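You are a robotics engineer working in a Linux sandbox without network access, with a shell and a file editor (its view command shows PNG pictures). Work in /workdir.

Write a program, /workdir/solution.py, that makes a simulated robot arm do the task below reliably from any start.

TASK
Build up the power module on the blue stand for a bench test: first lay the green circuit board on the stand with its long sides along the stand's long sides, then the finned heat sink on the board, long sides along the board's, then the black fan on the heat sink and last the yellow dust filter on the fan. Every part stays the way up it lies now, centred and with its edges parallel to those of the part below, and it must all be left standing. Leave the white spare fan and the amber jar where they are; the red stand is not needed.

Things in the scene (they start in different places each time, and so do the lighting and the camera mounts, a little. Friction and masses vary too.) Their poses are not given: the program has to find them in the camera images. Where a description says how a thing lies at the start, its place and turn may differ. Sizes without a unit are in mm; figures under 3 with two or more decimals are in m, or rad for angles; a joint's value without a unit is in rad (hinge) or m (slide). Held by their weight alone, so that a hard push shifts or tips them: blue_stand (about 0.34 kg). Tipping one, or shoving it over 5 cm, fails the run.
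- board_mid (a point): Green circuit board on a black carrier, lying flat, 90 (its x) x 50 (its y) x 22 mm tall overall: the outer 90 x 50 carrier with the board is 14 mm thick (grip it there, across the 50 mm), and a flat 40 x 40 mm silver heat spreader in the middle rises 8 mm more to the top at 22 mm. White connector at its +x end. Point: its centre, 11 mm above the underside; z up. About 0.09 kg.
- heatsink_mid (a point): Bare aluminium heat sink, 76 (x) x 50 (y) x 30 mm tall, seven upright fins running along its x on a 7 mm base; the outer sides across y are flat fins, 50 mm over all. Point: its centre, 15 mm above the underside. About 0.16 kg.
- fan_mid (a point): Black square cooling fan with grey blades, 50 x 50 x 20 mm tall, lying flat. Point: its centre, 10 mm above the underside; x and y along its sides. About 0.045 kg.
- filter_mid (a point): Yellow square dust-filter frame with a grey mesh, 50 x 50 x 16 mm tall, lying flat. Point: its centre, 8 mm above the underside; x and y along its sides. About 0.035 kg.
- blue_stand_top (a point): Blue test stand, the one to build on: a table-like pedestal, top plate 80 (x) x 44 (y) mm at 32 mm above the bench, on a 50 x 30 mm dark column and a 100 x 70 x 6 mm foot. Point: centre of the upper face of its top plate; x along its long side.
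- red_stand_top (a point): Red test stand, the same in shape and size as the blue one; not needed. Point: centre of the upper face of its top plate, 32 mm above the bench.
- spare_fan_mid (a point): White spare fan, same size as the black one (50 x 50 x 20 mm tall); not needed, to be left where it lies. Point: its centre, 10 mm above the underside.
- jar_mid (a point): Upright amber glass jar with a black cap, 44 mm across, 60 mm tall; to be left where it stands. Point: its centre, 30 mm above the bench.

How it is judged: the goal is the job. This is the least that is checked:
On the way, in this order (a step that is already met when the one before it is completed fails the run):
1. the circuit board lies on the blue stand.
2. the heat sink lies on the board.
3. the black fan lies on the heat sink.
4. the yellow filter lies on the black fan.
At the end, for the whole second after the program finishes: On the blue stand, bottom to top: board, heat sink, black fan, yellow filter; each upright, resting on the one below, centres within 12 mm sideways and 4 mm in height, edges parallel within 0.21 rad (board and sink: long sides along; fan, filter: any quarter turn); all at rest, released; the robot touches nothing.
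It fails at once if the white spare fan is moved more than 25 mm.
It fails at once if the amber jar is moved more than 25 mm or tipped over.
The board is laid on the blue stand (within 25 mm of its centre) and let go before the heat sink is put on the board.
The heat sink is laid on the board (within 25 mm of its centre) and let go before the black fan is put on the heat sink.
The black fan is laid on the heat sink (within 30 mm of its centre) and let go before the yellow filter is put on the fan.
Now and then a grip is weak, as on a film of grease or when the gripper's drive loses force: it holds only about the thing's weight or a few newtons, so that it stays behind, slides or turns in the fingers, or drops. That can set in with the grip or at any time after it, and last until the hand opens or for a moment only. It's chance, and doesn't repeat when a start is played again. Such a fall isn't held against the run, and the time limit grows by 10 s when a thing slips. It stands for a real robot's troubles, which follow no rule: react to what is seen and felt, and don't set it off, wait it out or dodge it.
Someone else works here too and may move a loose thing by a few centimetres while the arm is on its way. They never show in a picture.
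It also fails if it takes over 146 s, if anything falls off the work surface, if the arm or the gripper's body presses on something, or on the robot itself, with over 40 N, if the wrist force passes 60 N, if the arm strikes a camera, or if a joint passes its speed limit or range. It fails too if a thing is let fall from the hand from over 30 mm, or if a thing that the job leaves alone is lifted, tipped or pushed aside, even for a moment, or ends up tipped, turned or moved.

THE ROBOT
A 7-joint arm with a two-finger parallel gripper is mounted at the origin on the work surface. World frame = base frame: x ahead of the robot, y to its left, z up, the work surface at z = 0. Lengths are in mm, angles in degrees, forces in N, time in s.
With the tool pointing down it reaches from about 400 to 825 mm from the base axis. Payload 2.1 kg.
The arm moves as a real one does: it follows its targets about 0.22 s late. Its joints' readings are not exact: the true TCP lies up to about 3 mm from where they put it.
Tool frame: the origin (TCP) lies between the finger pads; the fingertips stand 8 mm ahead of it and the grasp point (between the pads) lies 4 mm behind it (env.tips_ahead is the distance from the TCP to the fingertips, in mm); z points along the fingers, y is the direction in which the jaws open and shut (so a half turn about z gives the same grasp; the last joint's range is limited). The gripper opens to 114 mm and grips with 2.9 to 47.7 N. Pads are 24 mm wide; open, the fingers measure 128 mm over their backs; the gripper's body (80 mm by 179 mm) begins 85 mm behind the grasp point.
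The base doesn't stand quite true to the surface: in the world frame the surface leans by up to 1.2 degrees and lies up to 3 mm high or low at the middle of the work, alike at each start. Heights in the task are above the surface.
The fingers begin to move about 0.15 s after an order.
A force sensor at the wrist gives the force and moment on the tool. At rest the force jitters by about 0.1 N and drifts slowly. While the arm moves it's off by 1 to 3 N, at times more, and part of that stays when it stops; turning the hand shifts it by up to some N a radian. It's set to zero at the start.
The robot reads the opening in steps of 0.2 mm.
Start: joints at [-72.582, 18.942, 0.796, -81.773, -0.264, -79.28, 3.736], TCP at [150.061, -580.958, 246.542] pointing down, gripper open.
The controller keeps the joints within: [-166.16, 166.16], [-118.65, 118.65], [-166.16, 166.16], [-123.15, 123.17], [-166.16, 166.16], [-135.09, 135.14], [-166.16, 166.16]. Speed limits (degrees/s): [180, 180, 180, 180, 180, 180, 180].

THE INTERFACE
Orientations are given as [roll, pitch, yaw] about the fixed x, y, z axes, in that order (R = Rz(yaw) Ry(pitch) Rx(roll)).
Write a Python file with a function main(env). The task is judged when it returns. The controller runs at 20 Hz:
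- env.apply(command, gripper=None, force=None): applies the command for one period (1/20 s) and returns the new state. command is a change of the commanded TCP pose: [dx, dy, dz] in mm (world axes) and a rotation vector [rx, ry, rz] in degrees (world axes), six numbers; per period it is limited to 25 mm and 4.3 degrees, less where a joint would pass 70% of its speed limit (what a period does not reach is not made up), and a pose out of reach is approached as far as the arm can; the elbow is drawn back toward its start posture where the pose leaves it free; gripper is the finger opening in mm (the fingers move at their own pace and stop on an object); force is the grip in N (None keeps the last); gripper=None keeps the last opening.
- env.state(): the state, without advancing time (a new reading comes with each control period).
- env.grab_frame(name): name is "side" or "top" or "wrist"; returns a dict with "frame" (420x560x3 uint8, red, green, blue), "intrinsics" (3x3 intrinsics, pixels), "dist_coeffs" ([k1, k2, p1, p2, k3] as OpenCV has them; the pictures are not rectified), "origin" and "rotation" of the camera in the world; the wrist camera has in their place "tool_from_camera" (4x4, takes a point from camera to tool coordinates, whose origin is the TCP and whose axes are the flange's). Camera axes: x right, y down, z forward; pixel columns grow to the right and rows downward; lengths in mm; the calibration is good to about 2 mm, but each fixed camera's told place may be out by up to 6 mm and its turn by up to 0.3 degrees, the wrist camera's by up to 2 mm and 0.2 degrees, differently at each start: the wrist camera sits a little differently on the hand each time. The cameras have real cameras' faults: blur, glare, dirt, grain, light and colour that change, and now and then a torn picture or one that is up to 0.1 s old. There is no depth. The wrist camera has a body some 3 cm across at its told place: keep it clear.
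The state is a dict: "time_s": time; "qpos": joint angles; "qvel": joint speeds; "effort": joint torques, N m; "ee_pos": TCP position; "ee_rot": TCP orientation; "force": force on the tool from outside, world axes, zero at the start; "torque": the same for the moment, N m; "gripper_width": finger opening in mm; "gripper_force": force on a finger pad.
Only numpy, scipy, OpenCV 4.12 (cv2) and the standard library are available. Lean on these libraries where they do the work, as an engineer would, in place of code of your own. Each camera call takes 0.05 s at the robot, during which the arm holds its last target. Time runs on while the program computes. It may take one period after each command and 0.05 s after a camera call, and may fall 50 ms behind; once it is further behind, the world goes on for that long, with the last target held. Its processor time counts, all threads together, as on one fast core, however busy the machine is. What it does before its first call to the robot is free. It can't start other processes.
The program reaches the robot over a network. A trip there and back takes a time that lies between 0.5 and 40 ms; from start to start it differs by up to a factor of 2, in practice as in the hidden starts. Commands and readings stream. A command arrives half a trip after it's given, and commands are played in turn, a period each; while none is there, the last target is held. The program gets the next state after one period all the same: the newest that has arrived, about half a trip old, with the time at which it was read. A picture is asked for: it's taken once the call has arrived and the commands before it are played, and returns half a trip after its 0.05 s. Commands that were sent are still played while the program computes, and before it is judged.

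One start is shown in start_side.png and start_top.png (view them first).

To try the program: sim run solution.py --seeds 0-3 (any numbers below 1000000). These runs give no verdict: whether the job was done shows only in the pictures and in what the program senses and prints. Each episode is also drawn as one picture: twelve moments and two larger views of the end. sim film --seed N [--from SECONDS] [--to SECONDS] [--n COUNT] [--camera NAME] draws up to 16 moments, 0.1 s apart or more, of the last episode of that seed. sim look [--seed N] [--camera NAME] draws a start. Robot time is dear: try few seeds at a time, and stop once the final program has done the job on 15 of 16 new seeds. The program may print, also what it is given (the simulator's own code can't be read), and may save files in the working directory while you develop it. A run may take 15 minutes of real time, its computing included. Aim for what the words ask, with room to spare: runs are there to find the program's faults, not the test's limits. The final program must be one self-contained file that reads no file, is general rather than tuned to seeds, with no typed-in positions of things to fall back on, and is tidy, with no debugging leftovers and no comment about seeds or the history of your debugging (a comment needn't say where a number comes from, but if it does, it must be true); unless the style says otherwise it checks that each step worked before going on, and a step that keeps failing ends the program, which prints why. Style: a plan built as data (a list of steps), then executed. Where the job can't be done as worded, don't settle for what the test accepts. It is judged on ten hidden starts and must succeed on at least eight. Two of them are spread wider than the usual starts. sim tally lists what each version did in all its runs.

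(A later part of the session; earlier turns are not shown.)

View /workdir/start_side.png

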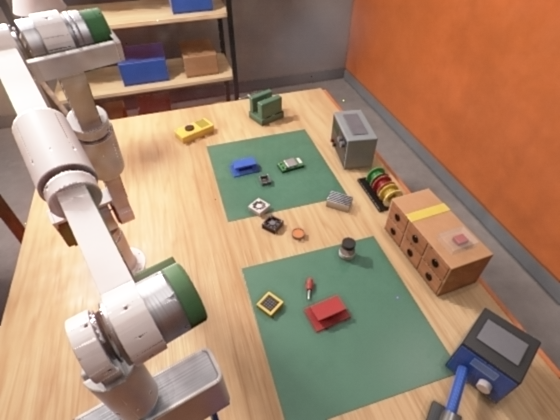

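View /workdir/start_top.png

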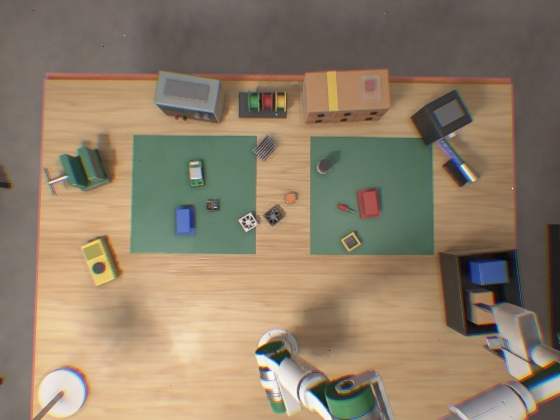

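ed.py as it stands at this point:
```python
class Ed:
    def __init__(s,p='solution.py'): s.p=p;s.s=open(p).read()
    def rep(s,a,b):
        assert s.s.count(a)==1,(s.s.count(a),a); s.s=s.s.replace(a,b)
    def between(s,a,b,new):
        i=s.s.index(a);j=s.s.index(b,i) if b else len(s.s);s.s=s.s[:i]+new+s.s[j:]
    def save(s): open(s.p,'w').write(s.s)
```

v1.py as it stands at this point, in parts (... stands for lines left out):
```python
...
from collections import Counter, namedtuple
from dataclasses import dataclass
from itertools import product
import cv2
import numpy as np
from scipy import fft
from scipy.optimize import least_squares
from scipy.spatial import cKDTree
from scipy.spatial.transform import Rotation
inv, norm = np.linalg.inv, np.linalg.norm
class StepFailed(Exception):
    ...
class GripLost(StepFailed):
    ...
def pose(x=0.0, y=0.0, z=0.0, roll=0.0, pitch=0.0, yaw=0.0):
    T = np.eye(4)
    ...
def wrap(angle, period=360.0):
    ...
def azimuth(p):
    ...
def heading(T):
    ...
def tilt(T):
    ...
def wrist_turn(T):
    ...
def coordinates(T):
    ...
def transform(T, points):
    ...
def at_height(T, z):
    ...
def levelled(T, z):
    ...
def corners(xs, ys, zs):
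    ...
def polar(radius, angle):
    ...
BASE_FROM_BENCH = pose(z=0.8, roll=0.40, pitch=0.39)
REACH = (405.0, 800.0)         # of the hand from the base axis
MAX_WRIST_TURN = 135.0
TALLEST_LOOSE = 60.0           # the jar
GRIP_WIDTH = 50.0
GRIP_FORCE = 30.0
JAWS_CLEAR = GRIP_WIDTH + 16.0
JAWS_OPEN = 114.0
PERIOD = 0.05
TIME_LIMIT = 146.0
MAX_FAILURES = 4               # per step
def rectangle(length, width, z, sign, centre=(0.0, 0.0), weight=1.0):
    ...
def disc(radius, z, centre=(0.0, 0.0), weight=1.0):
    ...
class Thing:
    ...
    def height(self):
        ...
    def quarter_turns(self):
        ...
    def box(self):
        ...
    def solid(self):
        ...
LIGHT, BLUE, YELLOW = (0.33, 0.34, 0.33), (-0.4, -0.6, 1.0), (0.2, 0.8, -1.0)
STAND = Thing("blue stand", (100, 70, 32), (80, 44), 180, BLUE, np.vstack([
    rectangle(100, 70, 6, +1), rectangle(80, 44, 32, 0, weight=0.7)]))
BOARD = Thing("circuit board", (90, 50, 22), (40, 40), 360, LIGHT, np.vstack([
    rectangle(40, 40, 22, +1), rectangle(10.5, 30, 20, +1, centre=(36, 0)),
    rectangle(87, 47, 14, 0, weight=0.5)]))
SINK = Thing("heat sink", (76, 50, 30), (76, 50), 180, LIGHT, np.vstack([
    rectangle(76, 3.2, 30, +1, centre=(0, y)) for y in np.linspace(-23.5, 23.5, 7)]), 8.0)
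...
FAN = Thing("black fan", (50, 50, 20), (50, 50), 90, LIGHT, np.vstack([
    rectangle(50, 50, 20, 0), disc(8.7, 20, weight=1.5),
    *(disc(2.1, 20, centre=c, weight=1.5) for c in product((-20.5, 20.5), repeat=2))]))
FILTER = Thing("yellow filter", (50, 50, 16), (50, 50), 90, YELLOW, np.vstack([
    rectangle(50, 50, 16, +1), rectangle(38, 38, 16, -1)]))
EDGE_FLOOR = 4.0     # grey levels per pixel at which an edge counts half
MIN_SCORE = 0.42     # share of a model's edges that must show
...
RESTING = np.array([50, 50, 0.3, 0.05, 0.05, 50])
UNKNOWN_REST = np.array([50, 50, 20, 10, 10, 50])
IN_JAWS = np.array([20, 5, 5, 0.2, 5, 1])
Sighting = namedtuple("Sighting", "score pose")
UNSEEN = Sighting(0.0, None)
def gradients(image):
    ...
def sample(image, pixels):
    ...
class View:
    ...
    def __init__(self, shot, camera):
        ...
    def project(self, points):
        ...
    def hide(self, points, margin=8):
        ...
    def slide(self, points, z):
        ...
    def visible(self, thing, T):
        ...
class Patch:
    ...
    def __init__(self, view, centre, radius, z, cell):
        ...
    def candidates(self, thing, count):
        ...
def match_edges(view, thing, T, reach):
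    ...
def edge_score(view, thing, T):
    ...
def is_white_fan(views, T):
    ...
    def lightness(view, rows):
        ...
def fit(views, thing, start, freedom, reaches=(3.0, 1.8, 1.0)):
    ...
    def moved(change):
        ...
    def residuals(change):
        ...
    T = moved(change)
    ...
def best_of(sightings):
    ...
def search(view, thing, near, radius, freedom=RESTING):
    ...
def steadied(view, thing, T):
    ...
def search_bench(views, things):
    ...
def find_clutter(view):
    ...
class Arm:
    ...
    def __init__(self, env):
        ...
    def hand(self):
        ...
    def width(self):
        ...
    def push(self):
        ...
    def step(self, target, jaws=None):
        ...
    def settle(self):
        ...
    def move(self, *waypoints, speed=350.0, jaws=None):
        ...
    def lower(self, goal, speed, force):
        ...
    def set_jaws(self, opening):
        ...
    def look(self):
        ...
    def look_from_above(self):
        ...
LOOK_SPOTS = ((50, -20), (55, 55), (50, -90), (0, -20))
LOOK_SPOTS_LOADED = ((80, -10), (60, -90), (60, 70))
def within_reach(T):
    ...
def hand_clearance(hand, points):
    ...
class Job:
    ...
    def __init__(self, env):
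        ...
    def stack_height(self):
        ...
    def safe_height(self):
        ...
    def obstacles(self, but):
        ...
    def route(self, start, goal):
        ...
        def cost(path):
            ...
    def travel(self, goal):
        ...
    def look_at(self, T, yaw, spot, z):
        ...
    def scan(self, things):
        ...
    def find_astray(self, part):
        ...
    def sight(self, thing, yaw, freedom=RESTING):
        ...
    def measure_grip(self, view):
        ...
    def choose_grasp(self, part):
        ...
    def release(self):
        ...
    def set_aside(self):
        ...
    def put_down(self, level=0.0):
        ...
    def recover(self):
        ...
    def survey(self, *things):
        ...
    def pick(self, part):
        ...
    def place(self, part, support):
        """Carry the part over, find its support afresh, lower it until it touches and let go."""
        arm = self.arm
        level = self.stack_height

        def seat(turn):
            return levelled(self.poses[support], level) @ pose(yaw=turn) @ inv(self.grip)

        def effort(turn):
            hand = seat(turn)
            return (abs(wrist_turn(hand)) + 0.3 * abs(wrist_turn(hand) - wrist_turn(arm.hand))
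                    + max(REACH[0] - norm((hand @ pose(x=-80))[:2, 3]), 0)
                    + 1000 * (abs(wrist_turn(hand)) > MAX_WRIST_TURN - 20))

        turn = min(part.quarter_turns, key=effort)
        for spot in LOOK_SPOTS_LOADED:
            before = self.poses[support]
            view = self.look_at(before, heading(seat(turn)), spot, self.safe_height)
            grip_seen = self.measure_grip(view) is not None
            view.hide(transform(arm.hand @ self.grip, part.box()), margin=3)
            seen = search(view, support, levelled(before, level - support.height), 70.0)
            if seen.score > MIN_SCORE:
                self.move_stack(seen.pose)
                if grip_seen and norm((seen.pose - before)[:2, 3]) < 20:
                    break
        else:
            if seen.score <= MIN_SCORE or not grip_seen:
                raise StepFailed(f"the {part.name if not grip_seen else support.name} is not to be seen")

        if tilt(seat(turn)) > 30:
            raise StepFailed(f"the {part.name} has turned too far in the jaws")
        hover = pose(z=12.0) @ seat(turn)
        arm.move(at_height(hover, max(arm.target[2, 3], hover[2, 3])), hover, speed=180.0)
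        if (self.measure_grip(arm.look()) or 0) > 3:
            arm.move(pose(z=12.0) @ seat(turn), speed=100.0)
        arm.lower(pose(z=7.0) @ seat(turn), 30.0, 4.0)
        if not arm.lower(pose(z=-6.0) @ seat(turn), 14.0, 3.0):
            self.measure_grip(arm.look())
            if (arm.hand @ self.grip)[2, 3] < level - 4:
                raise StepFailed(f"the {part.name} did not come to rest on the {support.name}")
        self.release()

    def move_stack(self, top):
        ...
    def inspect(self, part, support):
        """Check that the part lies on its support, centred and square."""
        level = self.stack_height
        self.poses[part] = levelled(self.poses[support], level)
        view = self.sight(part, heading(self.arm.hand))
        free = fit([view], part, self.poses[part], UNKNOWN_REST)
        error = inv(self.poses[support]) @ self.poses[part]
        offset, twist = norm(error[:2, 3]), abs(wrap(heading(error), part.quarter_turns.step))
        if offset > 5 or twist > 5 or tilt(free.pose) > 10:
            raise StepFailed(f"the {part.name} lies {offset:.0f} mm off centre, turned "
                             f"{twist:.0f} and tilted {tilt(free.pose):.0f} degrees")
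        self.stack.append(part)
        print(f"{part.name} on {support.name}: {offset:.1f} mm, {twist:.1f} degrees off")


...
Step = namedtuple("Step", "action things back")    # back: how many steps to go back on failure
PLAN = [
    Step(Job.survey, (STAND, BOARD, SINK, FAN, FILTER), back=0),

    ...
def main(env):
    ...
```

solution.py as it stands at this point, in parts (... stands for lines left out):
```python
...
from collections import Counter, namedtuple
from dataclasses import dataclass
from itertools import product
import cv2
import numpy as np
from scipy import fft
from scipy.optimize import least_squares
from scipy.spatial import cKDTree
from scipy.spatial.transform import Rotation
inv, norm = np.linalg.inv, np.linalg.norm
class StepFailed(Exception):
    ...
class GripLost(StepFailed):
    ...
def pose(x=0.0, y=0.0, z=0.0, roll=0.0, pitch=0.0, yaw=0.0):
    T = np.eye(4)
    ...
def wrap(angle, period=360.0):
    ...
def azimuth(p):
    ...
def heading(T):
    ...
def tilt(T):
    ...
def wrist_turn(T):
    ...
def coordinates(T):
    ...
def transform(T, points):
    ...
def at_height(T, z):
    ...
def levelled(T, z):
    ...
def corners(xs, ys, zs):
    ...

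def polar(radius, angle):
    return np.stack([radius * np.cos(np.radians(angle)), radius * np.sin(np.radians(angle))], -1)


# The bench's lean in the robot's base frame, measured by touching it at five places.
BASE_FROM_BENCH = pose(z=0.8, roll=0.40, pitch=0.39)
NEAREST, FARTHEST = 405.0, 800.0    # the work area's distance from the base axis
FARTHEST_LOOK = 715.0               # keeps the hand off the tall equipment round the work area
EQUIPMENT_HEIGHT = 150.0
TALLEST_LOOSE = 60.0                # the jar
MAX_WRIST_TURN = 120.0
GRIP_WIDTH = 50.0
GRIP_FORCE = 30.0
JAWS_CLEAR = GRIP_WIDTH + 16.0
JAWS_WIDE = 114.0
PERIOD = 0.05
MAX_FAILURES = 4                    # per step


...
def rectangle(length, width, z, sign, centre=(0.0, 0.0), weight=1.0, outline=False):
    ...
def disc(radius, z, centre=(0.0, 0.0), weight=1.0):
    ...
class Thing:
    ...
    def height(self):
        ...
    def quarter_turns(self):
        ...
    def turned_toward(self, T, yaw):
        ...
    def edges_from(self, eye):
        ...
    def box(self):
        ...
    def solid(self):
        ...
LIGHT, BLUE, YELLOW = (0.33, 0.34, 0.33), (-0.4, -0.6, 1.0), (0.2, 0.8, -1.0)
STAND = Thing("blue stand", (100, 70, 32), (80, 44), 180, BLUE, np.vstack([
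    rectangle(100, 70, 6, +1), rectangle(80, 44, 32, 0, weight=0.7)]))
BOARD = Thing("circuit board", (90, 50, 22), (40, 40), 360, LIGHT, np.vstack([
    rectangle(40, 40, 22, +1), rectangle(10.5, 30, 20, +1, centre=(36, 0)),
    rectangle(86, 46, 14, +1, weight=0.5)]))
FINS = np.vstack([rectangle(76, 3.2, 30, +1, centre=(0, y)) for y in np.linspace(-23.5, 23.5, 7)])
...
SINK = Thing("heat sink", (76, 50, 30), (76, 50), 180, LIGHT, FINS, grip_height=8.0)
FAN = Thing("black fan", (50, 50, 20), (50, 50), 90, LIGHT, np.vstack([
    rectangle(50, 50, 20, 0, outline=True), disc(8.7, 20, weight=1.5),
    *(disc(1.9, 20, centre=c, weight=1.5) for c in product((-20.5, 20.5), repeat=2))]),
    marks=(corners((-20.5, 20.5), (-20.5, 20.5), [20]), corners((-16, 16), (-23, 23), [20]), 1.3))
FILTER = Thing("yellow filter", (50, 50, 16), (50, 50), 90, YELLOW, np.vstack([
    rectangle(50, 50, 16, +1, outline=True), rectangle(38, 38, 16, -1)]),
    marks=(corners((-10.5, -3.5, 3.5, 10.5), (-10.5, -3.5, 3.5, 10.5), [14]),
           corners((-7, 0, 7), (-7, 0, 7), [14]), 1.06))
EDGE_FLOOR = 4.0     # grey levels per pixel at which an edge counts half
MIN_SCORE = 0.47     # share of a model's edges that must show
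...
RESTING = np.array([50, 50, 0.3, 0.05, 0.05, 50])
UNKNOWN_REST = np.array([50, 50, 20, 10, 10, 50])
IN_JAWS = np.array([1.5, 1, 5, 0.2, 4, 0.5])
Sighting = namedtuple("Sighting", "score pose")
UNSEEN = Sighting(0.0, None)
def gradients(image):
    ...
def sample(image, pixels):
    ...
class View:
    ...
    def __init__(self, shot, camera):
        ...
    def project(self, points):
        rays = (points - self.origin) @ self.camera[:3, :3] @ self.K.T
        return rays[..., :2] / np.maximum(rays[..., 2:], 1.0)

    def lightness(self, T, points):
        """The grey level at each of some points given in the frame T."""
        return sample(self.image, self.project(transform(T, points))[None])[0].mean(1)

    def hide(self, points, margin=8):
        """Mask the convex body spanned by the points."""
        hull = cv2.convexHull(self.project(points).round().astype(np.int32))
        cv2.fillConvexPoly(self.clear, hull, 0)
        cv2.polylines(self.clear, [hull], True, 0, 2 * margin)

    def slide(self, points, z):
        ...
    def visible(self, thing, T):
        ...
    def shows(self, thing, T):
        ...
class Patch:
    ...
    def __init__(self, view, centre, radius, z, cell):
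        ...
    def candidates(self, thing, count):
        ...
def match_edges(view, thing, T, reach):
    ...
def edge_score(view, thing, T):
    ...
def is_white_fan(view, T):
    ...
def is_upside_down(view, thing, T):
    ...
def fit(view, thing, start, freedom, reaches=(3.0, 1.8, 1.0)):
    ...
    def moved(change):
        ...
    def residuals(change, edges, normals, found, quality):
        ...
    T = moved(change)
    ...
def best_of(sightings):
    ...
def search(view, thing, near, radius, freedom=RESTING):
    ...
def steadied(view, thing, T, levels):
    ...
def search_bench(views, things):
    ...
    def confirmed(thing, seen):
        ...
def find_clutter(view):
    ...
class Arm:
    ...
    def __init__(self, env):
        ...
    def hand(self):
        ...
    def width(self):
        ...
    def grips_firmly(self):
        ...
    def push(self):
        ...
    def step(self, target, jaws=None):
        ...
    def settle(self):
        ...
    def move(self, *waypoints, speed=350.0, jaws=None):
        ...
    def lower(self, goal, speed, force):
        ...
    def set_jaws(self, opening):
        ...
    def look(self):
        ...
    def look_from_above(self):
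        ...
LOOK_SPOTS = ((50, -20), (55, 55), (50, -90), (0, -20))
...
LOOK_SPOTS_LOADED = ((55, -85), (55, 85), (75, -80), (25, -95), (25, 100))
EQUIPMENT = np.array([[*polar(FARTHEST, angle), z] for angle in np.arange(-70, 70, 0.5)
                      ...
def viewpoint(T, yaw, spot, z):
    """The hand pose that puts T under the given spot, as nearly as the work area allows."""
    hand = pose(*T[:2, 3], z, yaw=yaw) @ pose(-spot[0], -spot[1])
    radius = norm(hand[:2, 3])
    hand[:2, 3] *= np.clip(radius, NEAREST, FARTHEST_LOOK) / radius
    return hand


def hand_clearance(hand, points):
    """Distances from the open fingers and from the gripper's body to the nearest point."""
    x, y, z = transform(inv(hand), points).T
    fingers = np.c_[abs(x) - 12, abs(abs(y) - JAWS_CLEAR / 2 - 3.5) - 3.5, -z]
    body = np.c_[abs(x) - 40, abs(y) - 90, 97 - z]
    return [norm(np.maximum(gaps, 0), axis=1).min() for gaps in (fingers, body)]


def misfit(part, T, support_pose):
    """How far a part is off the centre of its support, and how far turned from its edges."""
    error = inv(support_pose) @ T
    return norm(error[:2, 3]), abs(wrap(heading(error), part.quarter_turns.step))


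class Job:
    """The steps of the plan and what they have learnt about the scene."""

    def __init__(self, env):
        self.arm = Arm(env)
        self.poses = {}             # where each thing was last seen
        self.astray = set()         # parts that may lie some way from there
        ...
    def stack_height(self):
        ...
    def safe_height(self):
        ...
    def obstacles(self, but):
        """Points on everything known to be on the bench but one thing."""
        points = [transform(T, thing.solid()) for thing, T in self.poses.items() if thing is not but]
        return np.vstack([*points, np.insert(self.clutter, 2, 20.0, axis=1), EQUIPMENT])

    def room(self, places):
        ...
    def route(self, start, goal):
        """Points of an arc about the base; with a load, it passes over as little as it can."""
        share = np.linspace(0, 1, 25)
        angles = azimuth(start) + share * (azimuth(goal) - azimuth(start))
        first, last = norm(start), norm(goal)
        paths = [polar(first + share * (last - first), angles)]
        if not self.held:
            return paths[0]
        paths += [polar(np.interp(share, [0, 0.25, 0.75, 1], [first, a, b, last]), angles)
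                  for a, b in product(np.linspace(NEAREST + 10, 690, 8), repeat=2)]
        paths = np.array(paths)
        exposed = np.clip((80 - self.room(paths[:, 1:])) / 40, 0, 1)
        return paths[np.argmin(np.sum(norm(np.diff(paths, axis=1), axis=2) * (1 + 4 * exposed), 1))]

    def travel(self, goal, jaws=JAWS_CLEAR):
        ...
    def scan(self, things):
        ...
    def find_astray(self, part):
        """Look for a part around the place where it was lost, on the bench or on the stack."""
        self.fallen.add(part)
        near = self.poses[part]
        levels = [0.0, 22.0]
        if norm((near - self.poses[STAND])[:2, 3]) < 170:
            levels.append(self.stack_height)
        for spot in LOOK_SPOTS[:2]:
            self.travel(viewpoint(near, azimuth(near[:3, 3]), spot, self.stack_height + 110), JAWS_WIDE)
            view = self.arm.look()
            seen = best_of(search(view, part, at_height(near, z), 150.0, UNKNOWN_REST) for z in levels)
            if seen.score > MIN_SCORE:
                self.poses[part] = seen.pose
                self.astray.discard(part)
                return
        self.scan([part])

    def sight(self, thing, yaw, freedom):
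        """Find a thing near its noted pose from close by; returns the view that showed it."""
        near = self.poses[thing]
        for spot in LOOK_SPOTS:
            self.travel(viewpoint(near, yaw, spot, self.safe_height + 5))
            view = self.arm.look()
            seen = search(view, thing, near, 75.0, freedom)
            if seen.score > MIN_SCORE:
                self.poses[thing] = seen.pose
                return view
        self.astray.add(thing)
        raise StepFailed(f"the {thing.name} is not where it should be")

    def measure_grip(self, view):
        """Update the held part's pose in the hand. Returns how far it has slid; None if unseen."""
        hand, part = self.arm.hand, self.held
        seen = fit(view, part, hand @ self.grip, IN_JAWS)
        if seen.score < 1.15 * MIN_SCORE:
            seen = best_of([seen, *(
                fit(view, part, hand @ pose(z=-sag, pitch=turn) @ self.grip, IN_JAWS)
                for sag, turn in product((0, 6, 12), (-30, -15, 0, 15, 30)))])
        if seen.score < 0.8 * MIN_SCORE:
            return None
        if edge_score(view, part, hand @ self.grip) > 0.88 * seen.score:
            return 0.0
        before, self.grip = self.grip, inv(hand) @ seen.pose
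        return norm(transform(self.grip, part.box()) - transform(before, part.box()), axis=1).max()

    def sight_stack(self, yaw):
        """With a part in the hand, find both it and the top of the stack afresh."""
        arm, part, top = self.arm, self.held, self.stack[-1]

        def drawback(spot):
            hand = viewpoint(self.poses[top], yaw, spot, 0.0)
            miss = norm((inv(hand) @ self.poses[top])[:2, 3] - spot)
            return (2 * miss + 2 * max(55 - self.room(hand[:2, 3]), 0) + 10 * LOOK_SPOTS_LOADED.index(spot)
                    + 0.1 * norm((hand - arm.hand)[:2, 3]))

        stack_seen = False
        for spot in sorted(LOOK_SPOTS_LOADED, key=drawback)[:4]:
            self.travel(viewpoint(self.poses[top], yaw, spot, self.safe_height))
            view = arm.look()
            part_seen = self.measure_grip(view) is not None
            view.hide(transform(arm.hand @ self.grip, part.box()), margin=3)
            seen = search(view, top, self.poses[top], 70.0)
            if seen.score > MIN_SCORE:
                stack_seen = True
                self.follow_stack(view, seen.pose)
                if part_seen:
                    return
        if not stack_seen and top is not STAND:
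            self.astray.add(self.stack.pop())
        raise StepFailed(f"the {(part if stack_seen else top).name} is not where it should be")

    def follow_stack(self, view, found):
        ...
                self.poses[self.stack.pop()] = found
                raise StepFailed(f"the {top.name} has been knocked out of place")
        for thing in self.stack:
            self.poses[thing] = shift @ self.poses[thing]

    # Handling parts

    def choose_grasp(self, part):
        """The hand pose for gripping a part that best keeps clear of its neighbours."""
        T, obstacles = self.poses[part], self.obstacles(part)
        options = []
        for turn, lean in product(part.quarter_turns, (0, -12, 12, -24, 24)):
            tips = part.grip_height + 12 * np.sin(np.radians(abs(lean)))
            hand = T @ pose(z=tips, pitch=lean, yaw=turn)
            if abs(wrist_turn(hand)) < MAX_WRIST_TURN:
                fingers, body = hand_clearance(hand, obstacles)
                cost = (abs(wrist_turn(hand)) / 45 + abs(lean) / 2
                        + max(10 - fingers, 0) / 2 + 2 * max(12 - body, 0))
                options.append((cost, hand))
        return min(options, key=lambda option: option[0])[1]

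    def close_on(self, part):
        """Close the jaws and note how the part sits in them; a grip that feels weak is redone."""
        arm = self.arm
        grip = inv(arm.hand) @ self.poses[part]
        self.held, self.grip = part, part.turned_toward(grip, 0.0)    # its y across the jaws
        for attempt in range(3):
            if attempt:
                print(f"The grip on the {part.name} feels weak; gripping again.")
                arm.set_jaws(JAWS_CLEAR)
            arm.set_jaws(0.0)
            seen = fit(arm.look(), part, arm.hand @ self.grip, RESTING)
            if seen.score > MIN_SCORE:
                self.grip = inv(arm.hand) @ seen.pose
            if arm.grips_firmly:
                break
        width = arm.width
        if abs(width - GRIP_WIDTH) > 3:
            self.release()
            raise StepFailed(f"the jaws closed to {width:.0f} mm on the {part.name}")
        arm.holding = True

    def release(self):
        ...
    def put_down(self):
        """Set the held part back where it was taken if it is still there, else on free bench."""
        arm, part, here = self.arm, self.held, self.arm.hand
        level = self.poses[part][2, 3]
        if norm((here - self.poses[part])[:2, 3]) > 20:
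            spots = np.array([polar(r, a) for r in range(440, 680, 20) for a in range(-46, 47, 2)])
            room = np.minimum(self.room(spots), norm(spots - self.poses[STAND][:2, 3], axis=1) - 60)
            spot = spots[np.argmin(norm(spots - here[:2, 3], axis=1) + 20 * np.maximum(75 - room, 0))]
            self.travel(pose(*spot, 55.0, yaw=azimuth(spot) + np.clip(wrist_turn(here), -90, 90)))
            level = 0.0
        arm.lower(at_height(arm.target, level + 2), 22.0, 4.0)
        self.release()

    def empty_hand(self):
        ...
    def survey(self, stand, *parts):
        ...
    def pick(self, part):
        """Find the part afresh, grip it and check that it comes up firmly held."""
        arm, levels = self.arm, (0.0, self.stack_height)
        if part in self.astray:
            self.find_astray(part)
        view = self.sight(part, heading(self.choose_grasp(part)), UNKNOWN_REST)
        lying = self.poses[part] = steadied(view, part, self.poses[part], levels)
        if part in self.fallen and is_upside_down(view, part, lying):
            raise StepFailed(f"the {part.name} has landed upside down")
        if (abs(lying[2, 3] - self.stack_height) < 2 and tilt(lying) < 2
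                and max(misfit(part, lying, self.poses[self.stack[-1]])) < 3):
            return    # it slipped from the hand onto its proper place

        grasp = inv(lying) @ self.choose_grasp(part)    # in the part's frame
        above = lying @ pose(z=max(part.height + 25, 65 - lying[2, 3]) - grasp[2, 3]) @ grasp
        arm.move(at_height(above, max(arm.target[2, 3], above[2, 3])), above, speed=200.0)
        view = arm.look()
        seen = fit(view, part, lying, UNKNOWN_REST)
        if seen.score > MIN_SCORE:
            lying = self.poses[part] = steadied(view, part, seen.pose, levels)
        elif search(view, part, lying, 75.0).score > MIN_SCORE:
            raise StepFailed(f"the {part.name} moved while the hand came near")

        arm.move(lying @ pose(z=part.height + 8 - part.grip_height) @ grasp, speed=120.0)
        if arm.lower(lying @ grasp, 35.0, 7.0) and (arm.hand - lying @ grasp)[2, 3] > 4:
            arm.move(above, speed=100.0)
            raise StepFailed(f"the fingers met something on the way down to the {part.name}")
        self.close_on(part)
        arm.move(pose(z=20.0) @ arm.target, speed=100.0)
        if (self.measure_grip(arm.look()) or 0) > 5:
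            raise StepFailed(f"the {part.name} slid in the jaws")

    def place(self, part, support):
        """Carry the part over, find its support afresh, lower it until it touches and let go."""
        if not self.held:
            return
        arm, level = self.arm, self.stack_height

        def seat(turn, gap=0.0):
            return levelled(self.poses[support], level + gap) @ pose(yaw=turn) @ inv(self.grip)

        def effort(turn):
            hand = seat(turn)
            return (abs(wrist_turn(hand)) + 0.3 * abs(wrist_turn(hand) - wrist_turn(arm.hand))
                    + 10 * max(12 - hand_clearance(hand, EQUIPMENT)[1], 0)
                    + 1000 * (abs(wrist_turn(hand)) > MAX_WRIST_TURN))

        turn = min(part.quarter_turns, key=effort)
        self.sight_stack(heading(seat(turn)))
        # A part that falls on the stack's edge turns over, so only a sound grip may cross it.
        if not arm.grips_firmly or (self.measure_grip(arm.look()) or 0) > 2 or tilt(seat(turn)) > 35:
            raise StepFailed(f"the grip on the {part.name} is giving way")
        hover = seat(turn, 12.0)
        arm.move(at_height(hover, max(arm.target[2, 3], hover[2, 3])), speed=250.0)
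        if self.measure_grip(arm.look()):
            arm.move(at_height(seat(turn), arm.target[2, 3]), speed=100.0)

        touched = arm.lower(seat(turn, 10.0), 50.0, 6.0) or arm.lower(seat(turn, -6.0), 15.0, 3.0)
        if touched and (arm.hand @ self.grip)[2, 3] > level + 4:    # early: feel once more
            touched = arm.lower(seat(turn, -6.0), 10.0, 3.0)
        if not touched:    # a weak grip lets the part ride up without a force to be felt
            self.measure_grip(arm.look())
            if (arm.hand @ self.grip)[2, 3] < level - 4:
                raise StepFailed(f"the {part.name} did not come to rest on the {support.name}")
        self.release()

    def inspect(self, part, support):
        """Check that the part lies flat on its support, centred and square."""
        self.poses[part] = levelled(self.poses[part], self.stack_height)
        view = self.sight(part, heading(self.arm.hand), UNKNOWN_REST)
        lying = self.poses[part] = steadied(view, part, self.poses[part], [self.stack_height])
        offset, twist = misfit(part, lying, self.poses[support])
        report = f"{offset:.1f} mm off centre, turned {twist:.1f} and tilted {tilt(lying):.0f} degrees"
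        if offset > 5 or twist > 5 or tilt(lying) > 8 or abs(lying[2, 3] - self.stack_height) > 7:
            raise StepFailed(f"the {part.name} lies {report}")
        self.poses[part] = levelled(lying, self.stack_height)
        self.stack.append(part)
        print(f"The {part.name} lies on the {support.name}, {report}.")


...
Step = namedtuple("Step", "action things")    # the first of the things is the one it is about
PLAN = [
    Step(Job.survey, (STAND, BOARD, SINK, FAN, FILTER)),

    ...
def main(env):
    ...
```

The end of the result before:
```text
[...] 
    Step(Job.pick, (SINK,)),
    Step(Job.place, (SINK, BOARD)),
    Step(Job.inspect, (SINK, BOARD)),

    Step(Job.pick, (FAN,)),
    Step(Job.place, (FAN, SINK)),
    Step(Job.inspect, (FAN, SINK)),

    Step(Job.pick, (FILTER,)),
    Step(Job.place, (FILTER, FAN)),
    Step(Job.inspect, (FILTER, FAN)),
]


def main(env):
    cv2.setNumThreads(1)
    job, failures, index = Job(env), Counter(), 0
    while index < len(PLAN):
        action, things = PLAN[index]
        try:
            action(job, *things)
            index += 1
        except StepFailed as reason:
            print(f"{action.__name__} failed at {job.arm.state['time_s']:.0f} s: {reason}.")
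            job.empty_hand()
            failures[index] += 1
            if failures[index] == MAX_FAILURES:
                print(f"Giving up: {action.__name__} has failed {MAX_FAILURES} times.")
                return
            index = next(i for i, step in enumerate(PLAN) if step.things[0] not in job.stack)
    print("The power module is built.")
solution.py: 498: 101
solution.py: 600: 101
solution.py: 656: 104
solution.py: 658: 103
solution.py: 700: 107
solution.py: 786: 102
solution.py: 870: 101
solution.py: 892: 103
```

```bash
cd /workdir; wc solution.py; grep -c "def " solution.py; grep "def " solution.py | sort | uniq -d; python3 - <<'E'
import pickle,numpy as np
from scipy.spatial.transform import Rotation as Rt
from scipy.optimize import least_squares
S=[s for r in range(14) for s,_,_ in pickle.load(open(f'data/r{r}.pkl','rb'))['states']]
Q=np.array([s['qpos'] for s in S]);P=np.array([s['ee_pos'] for s in S]);Z=Rt.from_euler('xyz',[s['ee_rot'] for s in S],degrees=True).as_matrix()[:,:,2]
print(Q.min(0).round(),Q.max(0).round())
def res(p):
    d,L1,L2,L3=p
    return np.linalg.norm(P-L3*Z-[0,0,d],axis=1)-np.sqrt(L1**2+L2**2+2*L1*L2*np.cos(np.radians(Q[:,3])))
r=least_squares(res,[360,457,464,470]);print(r.x,np.abs(r.fun).max(),r.fun.std())
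d,L1,L2,L3=r.x
m=np.sqrt(L1**2+L2**2+2*L1*L2*np.cos(np.radians(123.15)));print(m,[(z,round(np.sqrt(m*m-(z+L3-d)**2))) for z in (8,12,30,60,90,130)])
i=Q[:,3].argmin();print(Q[i],P[i],np.hypot(*P[i,:2]))
E
```

```text
  941  5124 43261 solution.py
85
    def __init__(self, env):
[ -73.   -3.  -33. -122.  -10.  -90.  -89.] [ 56.  46.  22. -67.  13. -42.  86.]
[303.66030653 463.62929548 463.63765647 423.20190877] 28.721664806824776 8.479327445620841
441.3864714490409 [(8, 423), (12, 421), (30, 415), (60, 403), (90, 388), (130, 364)]
[ 6.93142144e-02  4.26706112e+00  4.82584473e+00 -1.21566608e+02
  9.72599110e-02 -5.45727400e+01 -8.85010022e+00] [406.20678495  -1.38080082  90.27018521] 406.2091317919557
```

```bash
cd /workdir; python3 - <<'E'
import pickle,numpy as np,itertools
from scipy.spatial.transform import Rotation as Rt
from scipy.optimize import least_squares
np.set_printoptions(precision=1,suppress=True)
S=[s for r in range(14) for s,_,_ in pickle.load(open(f'data/r{r}.pkl','rb'))['states']][::10]
Q=np.array([s['qpos'] for s in S]);P=np.array([s['ee_pos'] for s in S]);Z=Rt.from_euler('xyz',[s['ee_rot'] for s in S],degrees=True).as_matrix()[:,:,2]
def chain(Q,sg):
    R=np.eye(3)[None];o=[]
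    for i,a in enumerate('zyzyzyz'): R=R@Rt.from_euler(a,sg[i]*Q[:,i],degrees=True).as_matrix();o.append(R)
    return o
sg=min(([1,*s,1] for s in itertools.product((1,-1),repeat=5)),key=lambda sg:np.abs(chain(Q,sg)[-1][:,:,2]-Z).mean());print(sg,np.abs(chain(Q,sg)[-1][:,:,2]-Z).max())
def des(Q):
    C=chain(Q,sg);return np.concatenate([C[i] for i in range(6)],2).reshape(-1,18)
A=des(Q);v=np.linalg.lstsq(A,P.ravel(),rcond=1e-5)[0];print(v.reshape(6,3),np.abs(A@v-P.ravel()).max())
for lean in (0,3,6,12,-12,-24):
  out=[]
  for z in (5,12,40,90,130):
    def f(q2): 
        q=np.array([[0,q2[0],0,-123.15,0,-(180+lean-q2[0]-123.15),0]]);return des(q)@v
    r=least_squares(lambda q:f(q)[2]-z,[10.]);out.append((z,round(f(r.x)[0])))
  print(lean,out)
E
```

```text
[1, 1, 1, -1, 1, -1, 1] 9.75781955236954e-16
[[  0.   33.2 213.6]
 [ -0.   33.2 237.5]
 [  0.  -33.7 237.5]
 [  0.  -33.7 225.8]
 [ -0.  -18.  225.8]
 [  0.  -18.  332.2]] 1.1368683772161603e-12
0 [(5, 424), (12, 422), (40, 412), (90, 389), (130, 365)]
3 [(5, 407), (12, 405), (40, 395), (90, 372), (130, 348)]
6 [(5, 390), (12, 388), (40, 378), (90, 355), (130, 331)]
12 [(5, 357), (12, 355), (40, 346), (90, 324), (130, 301)]
-12 [(5, 495), (12, 493), (40, 484), (90, 462), (130, 439)]
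-24 [(5, 566), (12, 565), (40, 557), (90, 538), (130, 518)]
```

```bash
cd /workdir; python3 - <<'E'
from ed import Ed
e=Ed()
e.rep("NEAREST, FARTHEST = 405.0, 800.0 ","NEAREST, FARTHEST = 405.0, 815.0 ")
e.rep("MAX_WRIST_TURN = 120.0\n","MAX_WRIST_TURN = 120.0\nWRIST_ABOVE_TIPS = 340.0\n")
e.rep('''def hand_clearance(''','''def overfold(hand):
    """How much nearer the base this hand pose puts the wrist than the folded elbow allows."""
    wrist = transform(hand, np.array([0, 0, WRIST_ABOVE_TIPS]))
    return max(430.0 - 0.38 * (wrist[2] - WRIST_ABOVE_TIPS) - norm(wrist[:2]), 0.0)


def within_reach(hand):
    """The hand pose, tipped outward about the fingertips as far as the elbow needs."""
    pivot = pose(*hand[:3, 3], yaw=azimuth(hand[:3, 3]))
    return pivot @ pose(pitch=np.degrees(overfold(hand) / WRIST_ABOVE_TIPS)) @ inv(pivot) @ hand


def hand_clearance(''')
e.rep('''class Job:''','''def is_credible(seen, thing, expected=None):
    """A match counts if it is clear, or if it is faint but just where the thing is expected."""
    if seen.score > MIN_SCORE:
        return True
    return (expected is not None and seen.score > 0.75 * MIN_SCORE
            and max(misfit(thing, seen.pose, expected)) < 5)


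class Job:''')
e.rep("np.linspace(NEAREST + 10, 690, 8)","np.linspace(NEAREST + 20, 690, 8)")
e.rep('''        points = [transform(T, thing.solid()) for thing, T in self.poses.items() if thing is not but]
        return np.vstack([*points,''','''        known = [transform(T, thing.solid()) for thing, T in self.poses.items() if thing is not but]
        return np.vstack([*known,''')
e.between("        for spot in LOOK_SPOTS[:2]:","    def measure_grip",'''        for spot in LOOK_SPOTS[:2]:
            overhead = viewpoint(near, azimuth(near[:3, 3]), spot, self.stack_height + 110)
            self.travel(overhead, JAWS_WIDE)
            view = self.arm.look()
            seen = best_of(search(view, part, at_height(near, level), 150.0, UNKNOWN_REST)
                           for level in levels)
            if is_credible(seen, part):
                self.poses[part] = seen.pose
                self.astray.discard(part)
                return
        self.scan([part])

    def sight(self, part, yaw, expected=None):
        """Find a part near its noted pose from close by; returns the view that showed it."""
        near = self.poses[part]
        for spot in LOOK_SPOTS:
            self.travel(viewpoint(near, yaw, spot, self.safe_height + 5))
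            view = self.arm.look()
            seen = search(view, part, near, 75.0, UNKNOWN_REST)
            if is_credible(seen, part, expected):
                self.poses[part] = steadied(view, part, seen.pose, (0.0, self.stack_height))
                return view
        self.astray.add(part)
        raise StepFailed(f"the {part.name} is not where it should be")

''')
e.rep('''            return (2 * miss + 2 * max(55 - self.room(hand[:2, 3]), 0) + 10 * LOOK_SPOTS_LOADED.index(spot)
                    + 0.1 * norm((hand - arm.hand)[:2, 3]))''','''            return (2 * miss + 2 * max(55 - self.room(hand[:2, 3]), 0)
                    + 10 * LOOK_SPOTS_LOADED.index(spot) + 0.1 * norm((hand - arm.hand)[:2, 3]))''')
e.rep('''            if seen.score > MIN_SCORE:
                stack_seen''','''            if is_credible(seen, top, self.poses[top]):
                stack_seen''')
e.rep("if not stack_seen and top is not STAND:","if not stack_seen:")
e.between("    def choose_grasp","    def close_on",'''    def choose_grasp(self, part):
        """The hand pose for gripping a part that best clears its neighbours and suits the stack."""
        T, obstacles = self.poses[part], self.obstacles(part)
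        destination = levelled(self.poses[self.stack[-1]], self.stack_height)
        options = []
        for turn, lean in product(part.quarter_turns, (0, -12, 12, -24, 24)):
            tips = part.grip_height + 12 * np.sin(np.radians(abs(lean)))
            grasp = pose(z=tips, pitch=lean, yaw=turn)
            hand = within_reach(T @ grasp)
            if abs(wrist_turn(hand)) > MAX_WRIST_TURN:
                continue
            seats = [destination @ pose(yaw=yaw) @ grasp for yaw in part.quarter_turns]
            strain = overfold(T @ grasp) + min(
                overfold(seat) for seat in seats if abs(wrist_turn(seat)) < MAX_WRIST_TURN)
            fingers, body = hand_clearance(hand, obstacles)
            cost = (abs(wrist_turn(hand)) / 45 + abs(lean) / 2 + strain / 2
                    + max(10 - fingers, 0) / 2 + 2 * max(12 - body, 0))
            options.append((cost, hand))
        return min(options, key=lambda option: option[0])[1]

''')
e.rep('''            room = np.minimum(self.room(spots), norm(spots - self.poses[STAND][:2, 3], axis=1) - 60)
            spot = spots[np.argmin(norm(spots - here[:2, 3], axis=1) + 20 * np.maximum(75 - room, 0))]
''','''            room = np.minimum(self.room(spots), norm(spots - self.poses[STAND][:2, 3], axis=1) - 60)
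            crowding = np.maximum(75 - room, 0)
            spot = spots[np.argmin(norm(spots - here[:2, 3], axis=1) + 20 * crowding)]
''')
e.rep('''        view = self.sight(part, heading(self.choose_grasp(part)), UNKNOWN_REST)
        lying = self.poses[part] = steadied(view, part, self.poses[part], levels)
''','''        view = self.sight(part, heading(self.choose_grasp(part)))
        lying = self.poses[part]
''')
e.rep("        arm, levels = self.arm, (0.0, self.stack_height)\n","        arm = self.arm\n")
e.rep('''        if seen.score > MIN_SCORE:
            lying = self.poses[part] = steadied(view, part, seen.pose, levels)
        elif search(view, part, lying, 75.0).score > MIN_SCORE:''','''        if is_credible(seen, part):
            lying = self.poses[part] = steadied(view, part, seen.pose, (0.0, self.stack_height))
        elif is_credible(search(view, part, lying, 75.0), part):''')
e.rep('''            if seen.score > MIN_SCORE:
                self.grip''','''            if is_credible(seen, part):
                self.grip''')
e.rep('''        def seat(turn, gap=0.0):
            return levelled(self.poses[support], level + gap) @ pose(yaw=turn) @ inv(self.grip)

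        def effort(turn):
            hand = seat(turn)
''','''        def exact_seat(turn):
            return levelled(self.poses[support], level) @ pose(yaw=turn) @ inv(self.grip)

        def seat(turn, gap=0.0):
            return pose(z=gap) @ within_reach(exact_seat(turn))

        def effort(turn):
            hand = exact_seat(turn)
''')
e.rep("+ 10 * max(12 - hand_clearance(hand, EQUIPMENT)[1], 0)","+ 5 * overfold(hand) + 10 * max(12 - hand_clearance(hand, EQUIPMENT)[1], 0)")
e.rep('''        if not arm.grips_firmly or (self.measure_grip(arm.look()) or 0) > 2 or tilt(seat(turn)) > 35:''','''        sliding = (self.measure_grip(arm.look()) or 0) > 2
        if sliding or not arm.grips_firmly or tilt(seat(turn)) > 35:''')
e.rep("so only a sound grip may cross it.","so only a sound grip may cross it.")
e.rep("A part that falls on the stack's edge turns over,","A part that falls on the stack's edge can turn over,")
e.between('''        self.poses[part] = levelled(self.poses[part], self.stack_height)
        view''','''        self.stack.append''','''        level = self.stack_height
        self.poses[part] = levelled(self.poses[part], level)
        self.sight(part, heading(self.arm.hand), expected=self.poses[part])
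        lying = self.poses[part]
        offset, twist = misfit(part, lying, self.poses[support])
        report = f"{offset:.1f} mm off centre and turned by {twist:.1f} degrees"
        if tilt(lying) > 8 or abs(lying[2, 3] - level) > 7:
            raise StepFailed(f"the {part.name} does not lie flat on the {support.name}")
        if offset > 5 or twist > 5:
            raise StepFailed(f"the {part.name} lies {report}")
        self.poses[part] = levelled(lying, level)
''')
e.rep('''    """How far a part is off the centre of its support, and how far turned from its edges."""
    error = inv(support_pose) @ T''','''    """How far a part at T is off the centre of a reference pose, and turned from its edges."""
    error = inv(reference) @ T''')
e.rep("def misfit(part, T, support_pose)","def misfit(part, T, reference)")
e.rep('''        self.poses[part] = levelled(lying, level)
''','''        self.poses[part] = levelled(lying, level)
''')
e.rep("def hide(self, points, margin=8):","def hide(self, points, margin):")
e.save()
E
awk 'length>100{print FNR": "$0}' solution.py; sed -n 342,530p solution.py
```

```text
499:         for row in zip(*(np.convolve(np.interp(ticks, times, column), window / window.sum(), "valid")


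def is_white_fan(view, T):
    """The two fans have the same shape, but only the white one's frame is as light as its hub."""
    frame, hub = (np.median(view.lightness(T, rows[:, :3]))
                  for rows in (rectangle(46, 46, 20, 0), disc(4, 20)))
    return frame > 0.9 * hub


def is_upside_down(view, thing, T):
    """Fan and filter match their models either way up; the screws and the grid are on top."""
    if thing.marks is None:
        return False
    light, dark, least_ratio = thing.marks
    return view.lightness(T, light).mean() < least_ratio * view.lightness(T, dark).mean()


def fit(view, thing, start, freedom, reaches=(3.0, 1.8, 1.0)):
    """Refine a pose by pulling the model's edges onto those in the view."""
    if not view.shows(thing, start):
        return UNSEEN
    pivot = pose(z=thing.height)

    def moved(change):
        return start @ pivot @ pose(*change) @ inv(pivot)

    def residuals(change, edges, normals, found, quality):
        pixels = view.project(transform(moved(change), edges[:, :3]))
        misses = np.sum((pixels - found) * normals, axis=1) * quality * np.sqrt(edges[:, 6])
        return np.r_[misses / (1 + (misses / 0.5) ** 2) ** 0.25, change / freedom]

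    change = np.zeros(6)
    for reach in reaches:
        matches = match_edges(view, thing, moved(change), reach)
        change = least_squares(residuals, change, args=matches, ftol=1e-3, max_nfev=6).x
    T = moved(change)
    if thing is FAN and is_white_fan(view, T):
        return UNSEEN
    return Sighting(edge_score(view, thing, T), T)


def best_of(sightings):
    return max(sightings, key=lambda sighting: sighting.score, default=UNSEEN)


def search(view, thing, near, radius, freedom=RESTING):
    """The best match within radius of a pose and about at its height, headed most like it."""
    cell = 1.0 if radius < 80 else 1.5
    patch = Patch(view, near[:3, 3], radius, near[2, 3] + thing.height, cell)
    return best_of(fit(view, thing, thing.turned_toward(T, heading(near)), freedom)
                   for T in patch.candidates(thing, 4))


def steadied(view, thing, T, levels):
    """A freely fitted pose, refitted as lying flat on a known level if that suits the view."""
    for level in levels:
        if abs(T[2, 3] - level) < 12 and tilt(T) < 18:
            flat = fit(view, thing, levelled(T, level), RESTING)
            if flat.score > 0.88 * edge_score(view, thing, T):
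                return flat.pose
    return T


def search_bench(views, things):
    """For each thing, its best match on the bench over all the views."""
    sightings = {thing: [] for thing in things}
    for view in views:
        centre = view.slide(view.origin + view.camera[:3, 2], 20.0) * [0.95, 0.95, 1]
        patch = Patch(view, centre, 260.0, 22.0, 2.0)
        for thing in things:
            for T in patch.candidates(thing, 4):
                top = view.slide(transform(T, np.array([0, 0, thing.height])), thing.height)
                if NEAREST - 60 < norm(top[:2]) < FARTHEST + 30:
                    rough = pose(*top[:2], yaw=heading(T))
                    sightings[thing].append(fit(view, thing, rough, RESTING, (8.0, 3.0, 1.5)))

    def confirmed(thing, seen):
        scores = [fit(view, thing, seen.pose, RESTING).score
                  for view in views if view.shows(thing, seen.pose)]
        return Sighting(0.7 * seen.score + 0.3 * np.mean(scores), seen.pose)

    return {thing: best_of(confirmed(thing, seen) for seen in found if seen.score > 0.8 * MIN_SCORE)
            for thing, found in sightings.items()}


def find_clutter(view):
    """Bench points (x, y) where the top camera sees black or a colour unlike its surroundings."""
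    axis_x, axis_y = np.arange(150.0, 900.0, 4), np.arange(-750.0, 750.0, 4)
    grid = np.dstack(np.meshgrid(axis_x, axis_y, 15.0))
    image = cv2.GaussianBlur(sample(view.image, view.project(grid)), (0, 0), 1.0)
    ratio = np.log((image + 10.0) / (cv2.medianBlur(image, 41) + 10.0))
    _, saturation, value = cv2.split(cv2.cvtColor(image, cv2.COLOR_RGB2HSV))
    black = (saturation < 45) & (value < 0.5 * np.median(value))
    odd = (np.ptp(ratio, axis=2) > 0.18) | (ratio.mean(2) > 0.35) | black
    return grid[cv2.morphologyEx(odd.astype(np.uint8), cv2.MORPH_OPEN, np.ones((3, 3))) > 0, :2]


# ----------------------------------------------------------------------------------------- arm

class Arm:
    """Moves the hand, works the jaws and takes pictures, all in the bench frame."""

    def __init__(self, env):
        self.env = env
        self.tool_from_hand = pose(z=env.tips_ahead, roll=180)
        self.state = env.state()
        self.target = self.hand
        self.holding = False

    @property
    def hand(self):
        tool = pose(*self.state["ee_pos"], *self.state["ee_rot"])
        return inv(BASE_FROM_BENCH) @ tool @ self.tool_from_hand

    @property
    def width(self):
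        return self.state["gripper_width"]

    @property
    def grips_firmly(self):
        return self.state["gripper_force"] > 0.7 * GRIP_FORCE

    @property
    def push(self):
        """Upward force on the hand."""
        return self.state["force"][2]

    def step(self, target, jaws=None):
        """Command a hand pose for one period, watching over the grip."""
        old, new = (BASE_FROM_BENCH @ T @ inv(self.tool_from_hand) for T in (self.target, target))
        turn = Rotation.from_matrix(new[:3, :3] @ old[:3, :3].T).as_rotvec(degrees=True)
        self.state = self.env.apply(np.r_[new[:3, 3] - old[:3, 3], turn],
                                    gripper=jaws, force=GRIP_FORCE)
        self.target = target
        if self.holding and self.width < GRIP_WIDTH - 4:
            self.holding = False
            self.step(at_height(target, max(target[2, 3], self.hand[2, 3] + 5)))    # stay off it
            raise GripLost("the part slipped from the jaws")

    def settle(self):
        """Wait until the hand is still, then correct the record of what was commanded."""
        trail = []
        while len(trail) < 30 and (len(trail) < 6 or norm(np.ptp(trail[-3:], axis=0)) > 0.3):
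            self.step(self.target)
            trail.append(transform(self.hand, np.array([60.0, 0, 0])))
        wanted, reached = coordinates(self.target), coordinates(self.hand)
        trust = 1.0 if norm(reached - wanted) > 5 else 0.4    # small misses are mostly friction
        self.target = pose(*(wanted + trust * (reached - wanted)))

    def move(self, *waypoints, speed=350.0, jaws=None):
        """Go through the waypoints, with rounded corners, and come to rest on the last."""
        knots = np.array([coordinates(T) for T in (self.target, *waypoints)])
        legs = np.diff(knots, axis=0)
        times = np.maximum(norm(legs[:, :3], axis=1) / speed, norm(legs[:, 3:], axis=1) / 70.0)
        times = np.r_[0, np.cumsum(times + 1e-6)]
        window = np.hanning(11)[1:-1]
        ticks = np.arange(1 - len(window), times[-1] / PERIOD + len(window)) * PERIOD
        for row in zip(*(np.convolve(np.interp(ticks, times, column), window / window.sum(), "valid")
                         for column in knots.T)):
            self.step(pose(*row), jaws)
        self.settle()

    def lower(self, goal, speed, force):
        """Go down to the goal, but stop on meeting the force. Returns whether it was met."""
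        free, start, end = self.push, coordinates(self.target), coordinates(goal)
        count = int(norm((end - start)[:3]) / (speed * PERIOD)) + 1
        for i in range(1, count + 7):
            self.step(pose(*(start + (end - start) * min(i / count, 1))))
            if self.push - free > force:
                self.step(at_height(self.target, self.hand[2, 3]))
                return True
        return False

    def set_jaws(self, opening):
        """Open or close the jaws and wait until they stop."""
        widths = []
        while len(widths) < 50 and (len(widths) < 7 or np.ptp(widths[-3:]) > 0.3):
            self.step(self.target, opening)
            widths.append(self.width)

    def look(self):
        """A wrist picture with the gripper masked out."""
        shot = self.env.grab_frame("wrist")
        self.step(self.target)
        hand = self.hand
        view = View(shot, hand @ inv(self.tool_from_hand) @ np.array(shot["tool_from_camera"]))
        for side in (-1, 1):
            across = side * (self.width / 2 + np.array([1.0, 8.0]))
            view.hide(transform(hand, corners((-13, 13), across, (0, 110))), margin=4)
```

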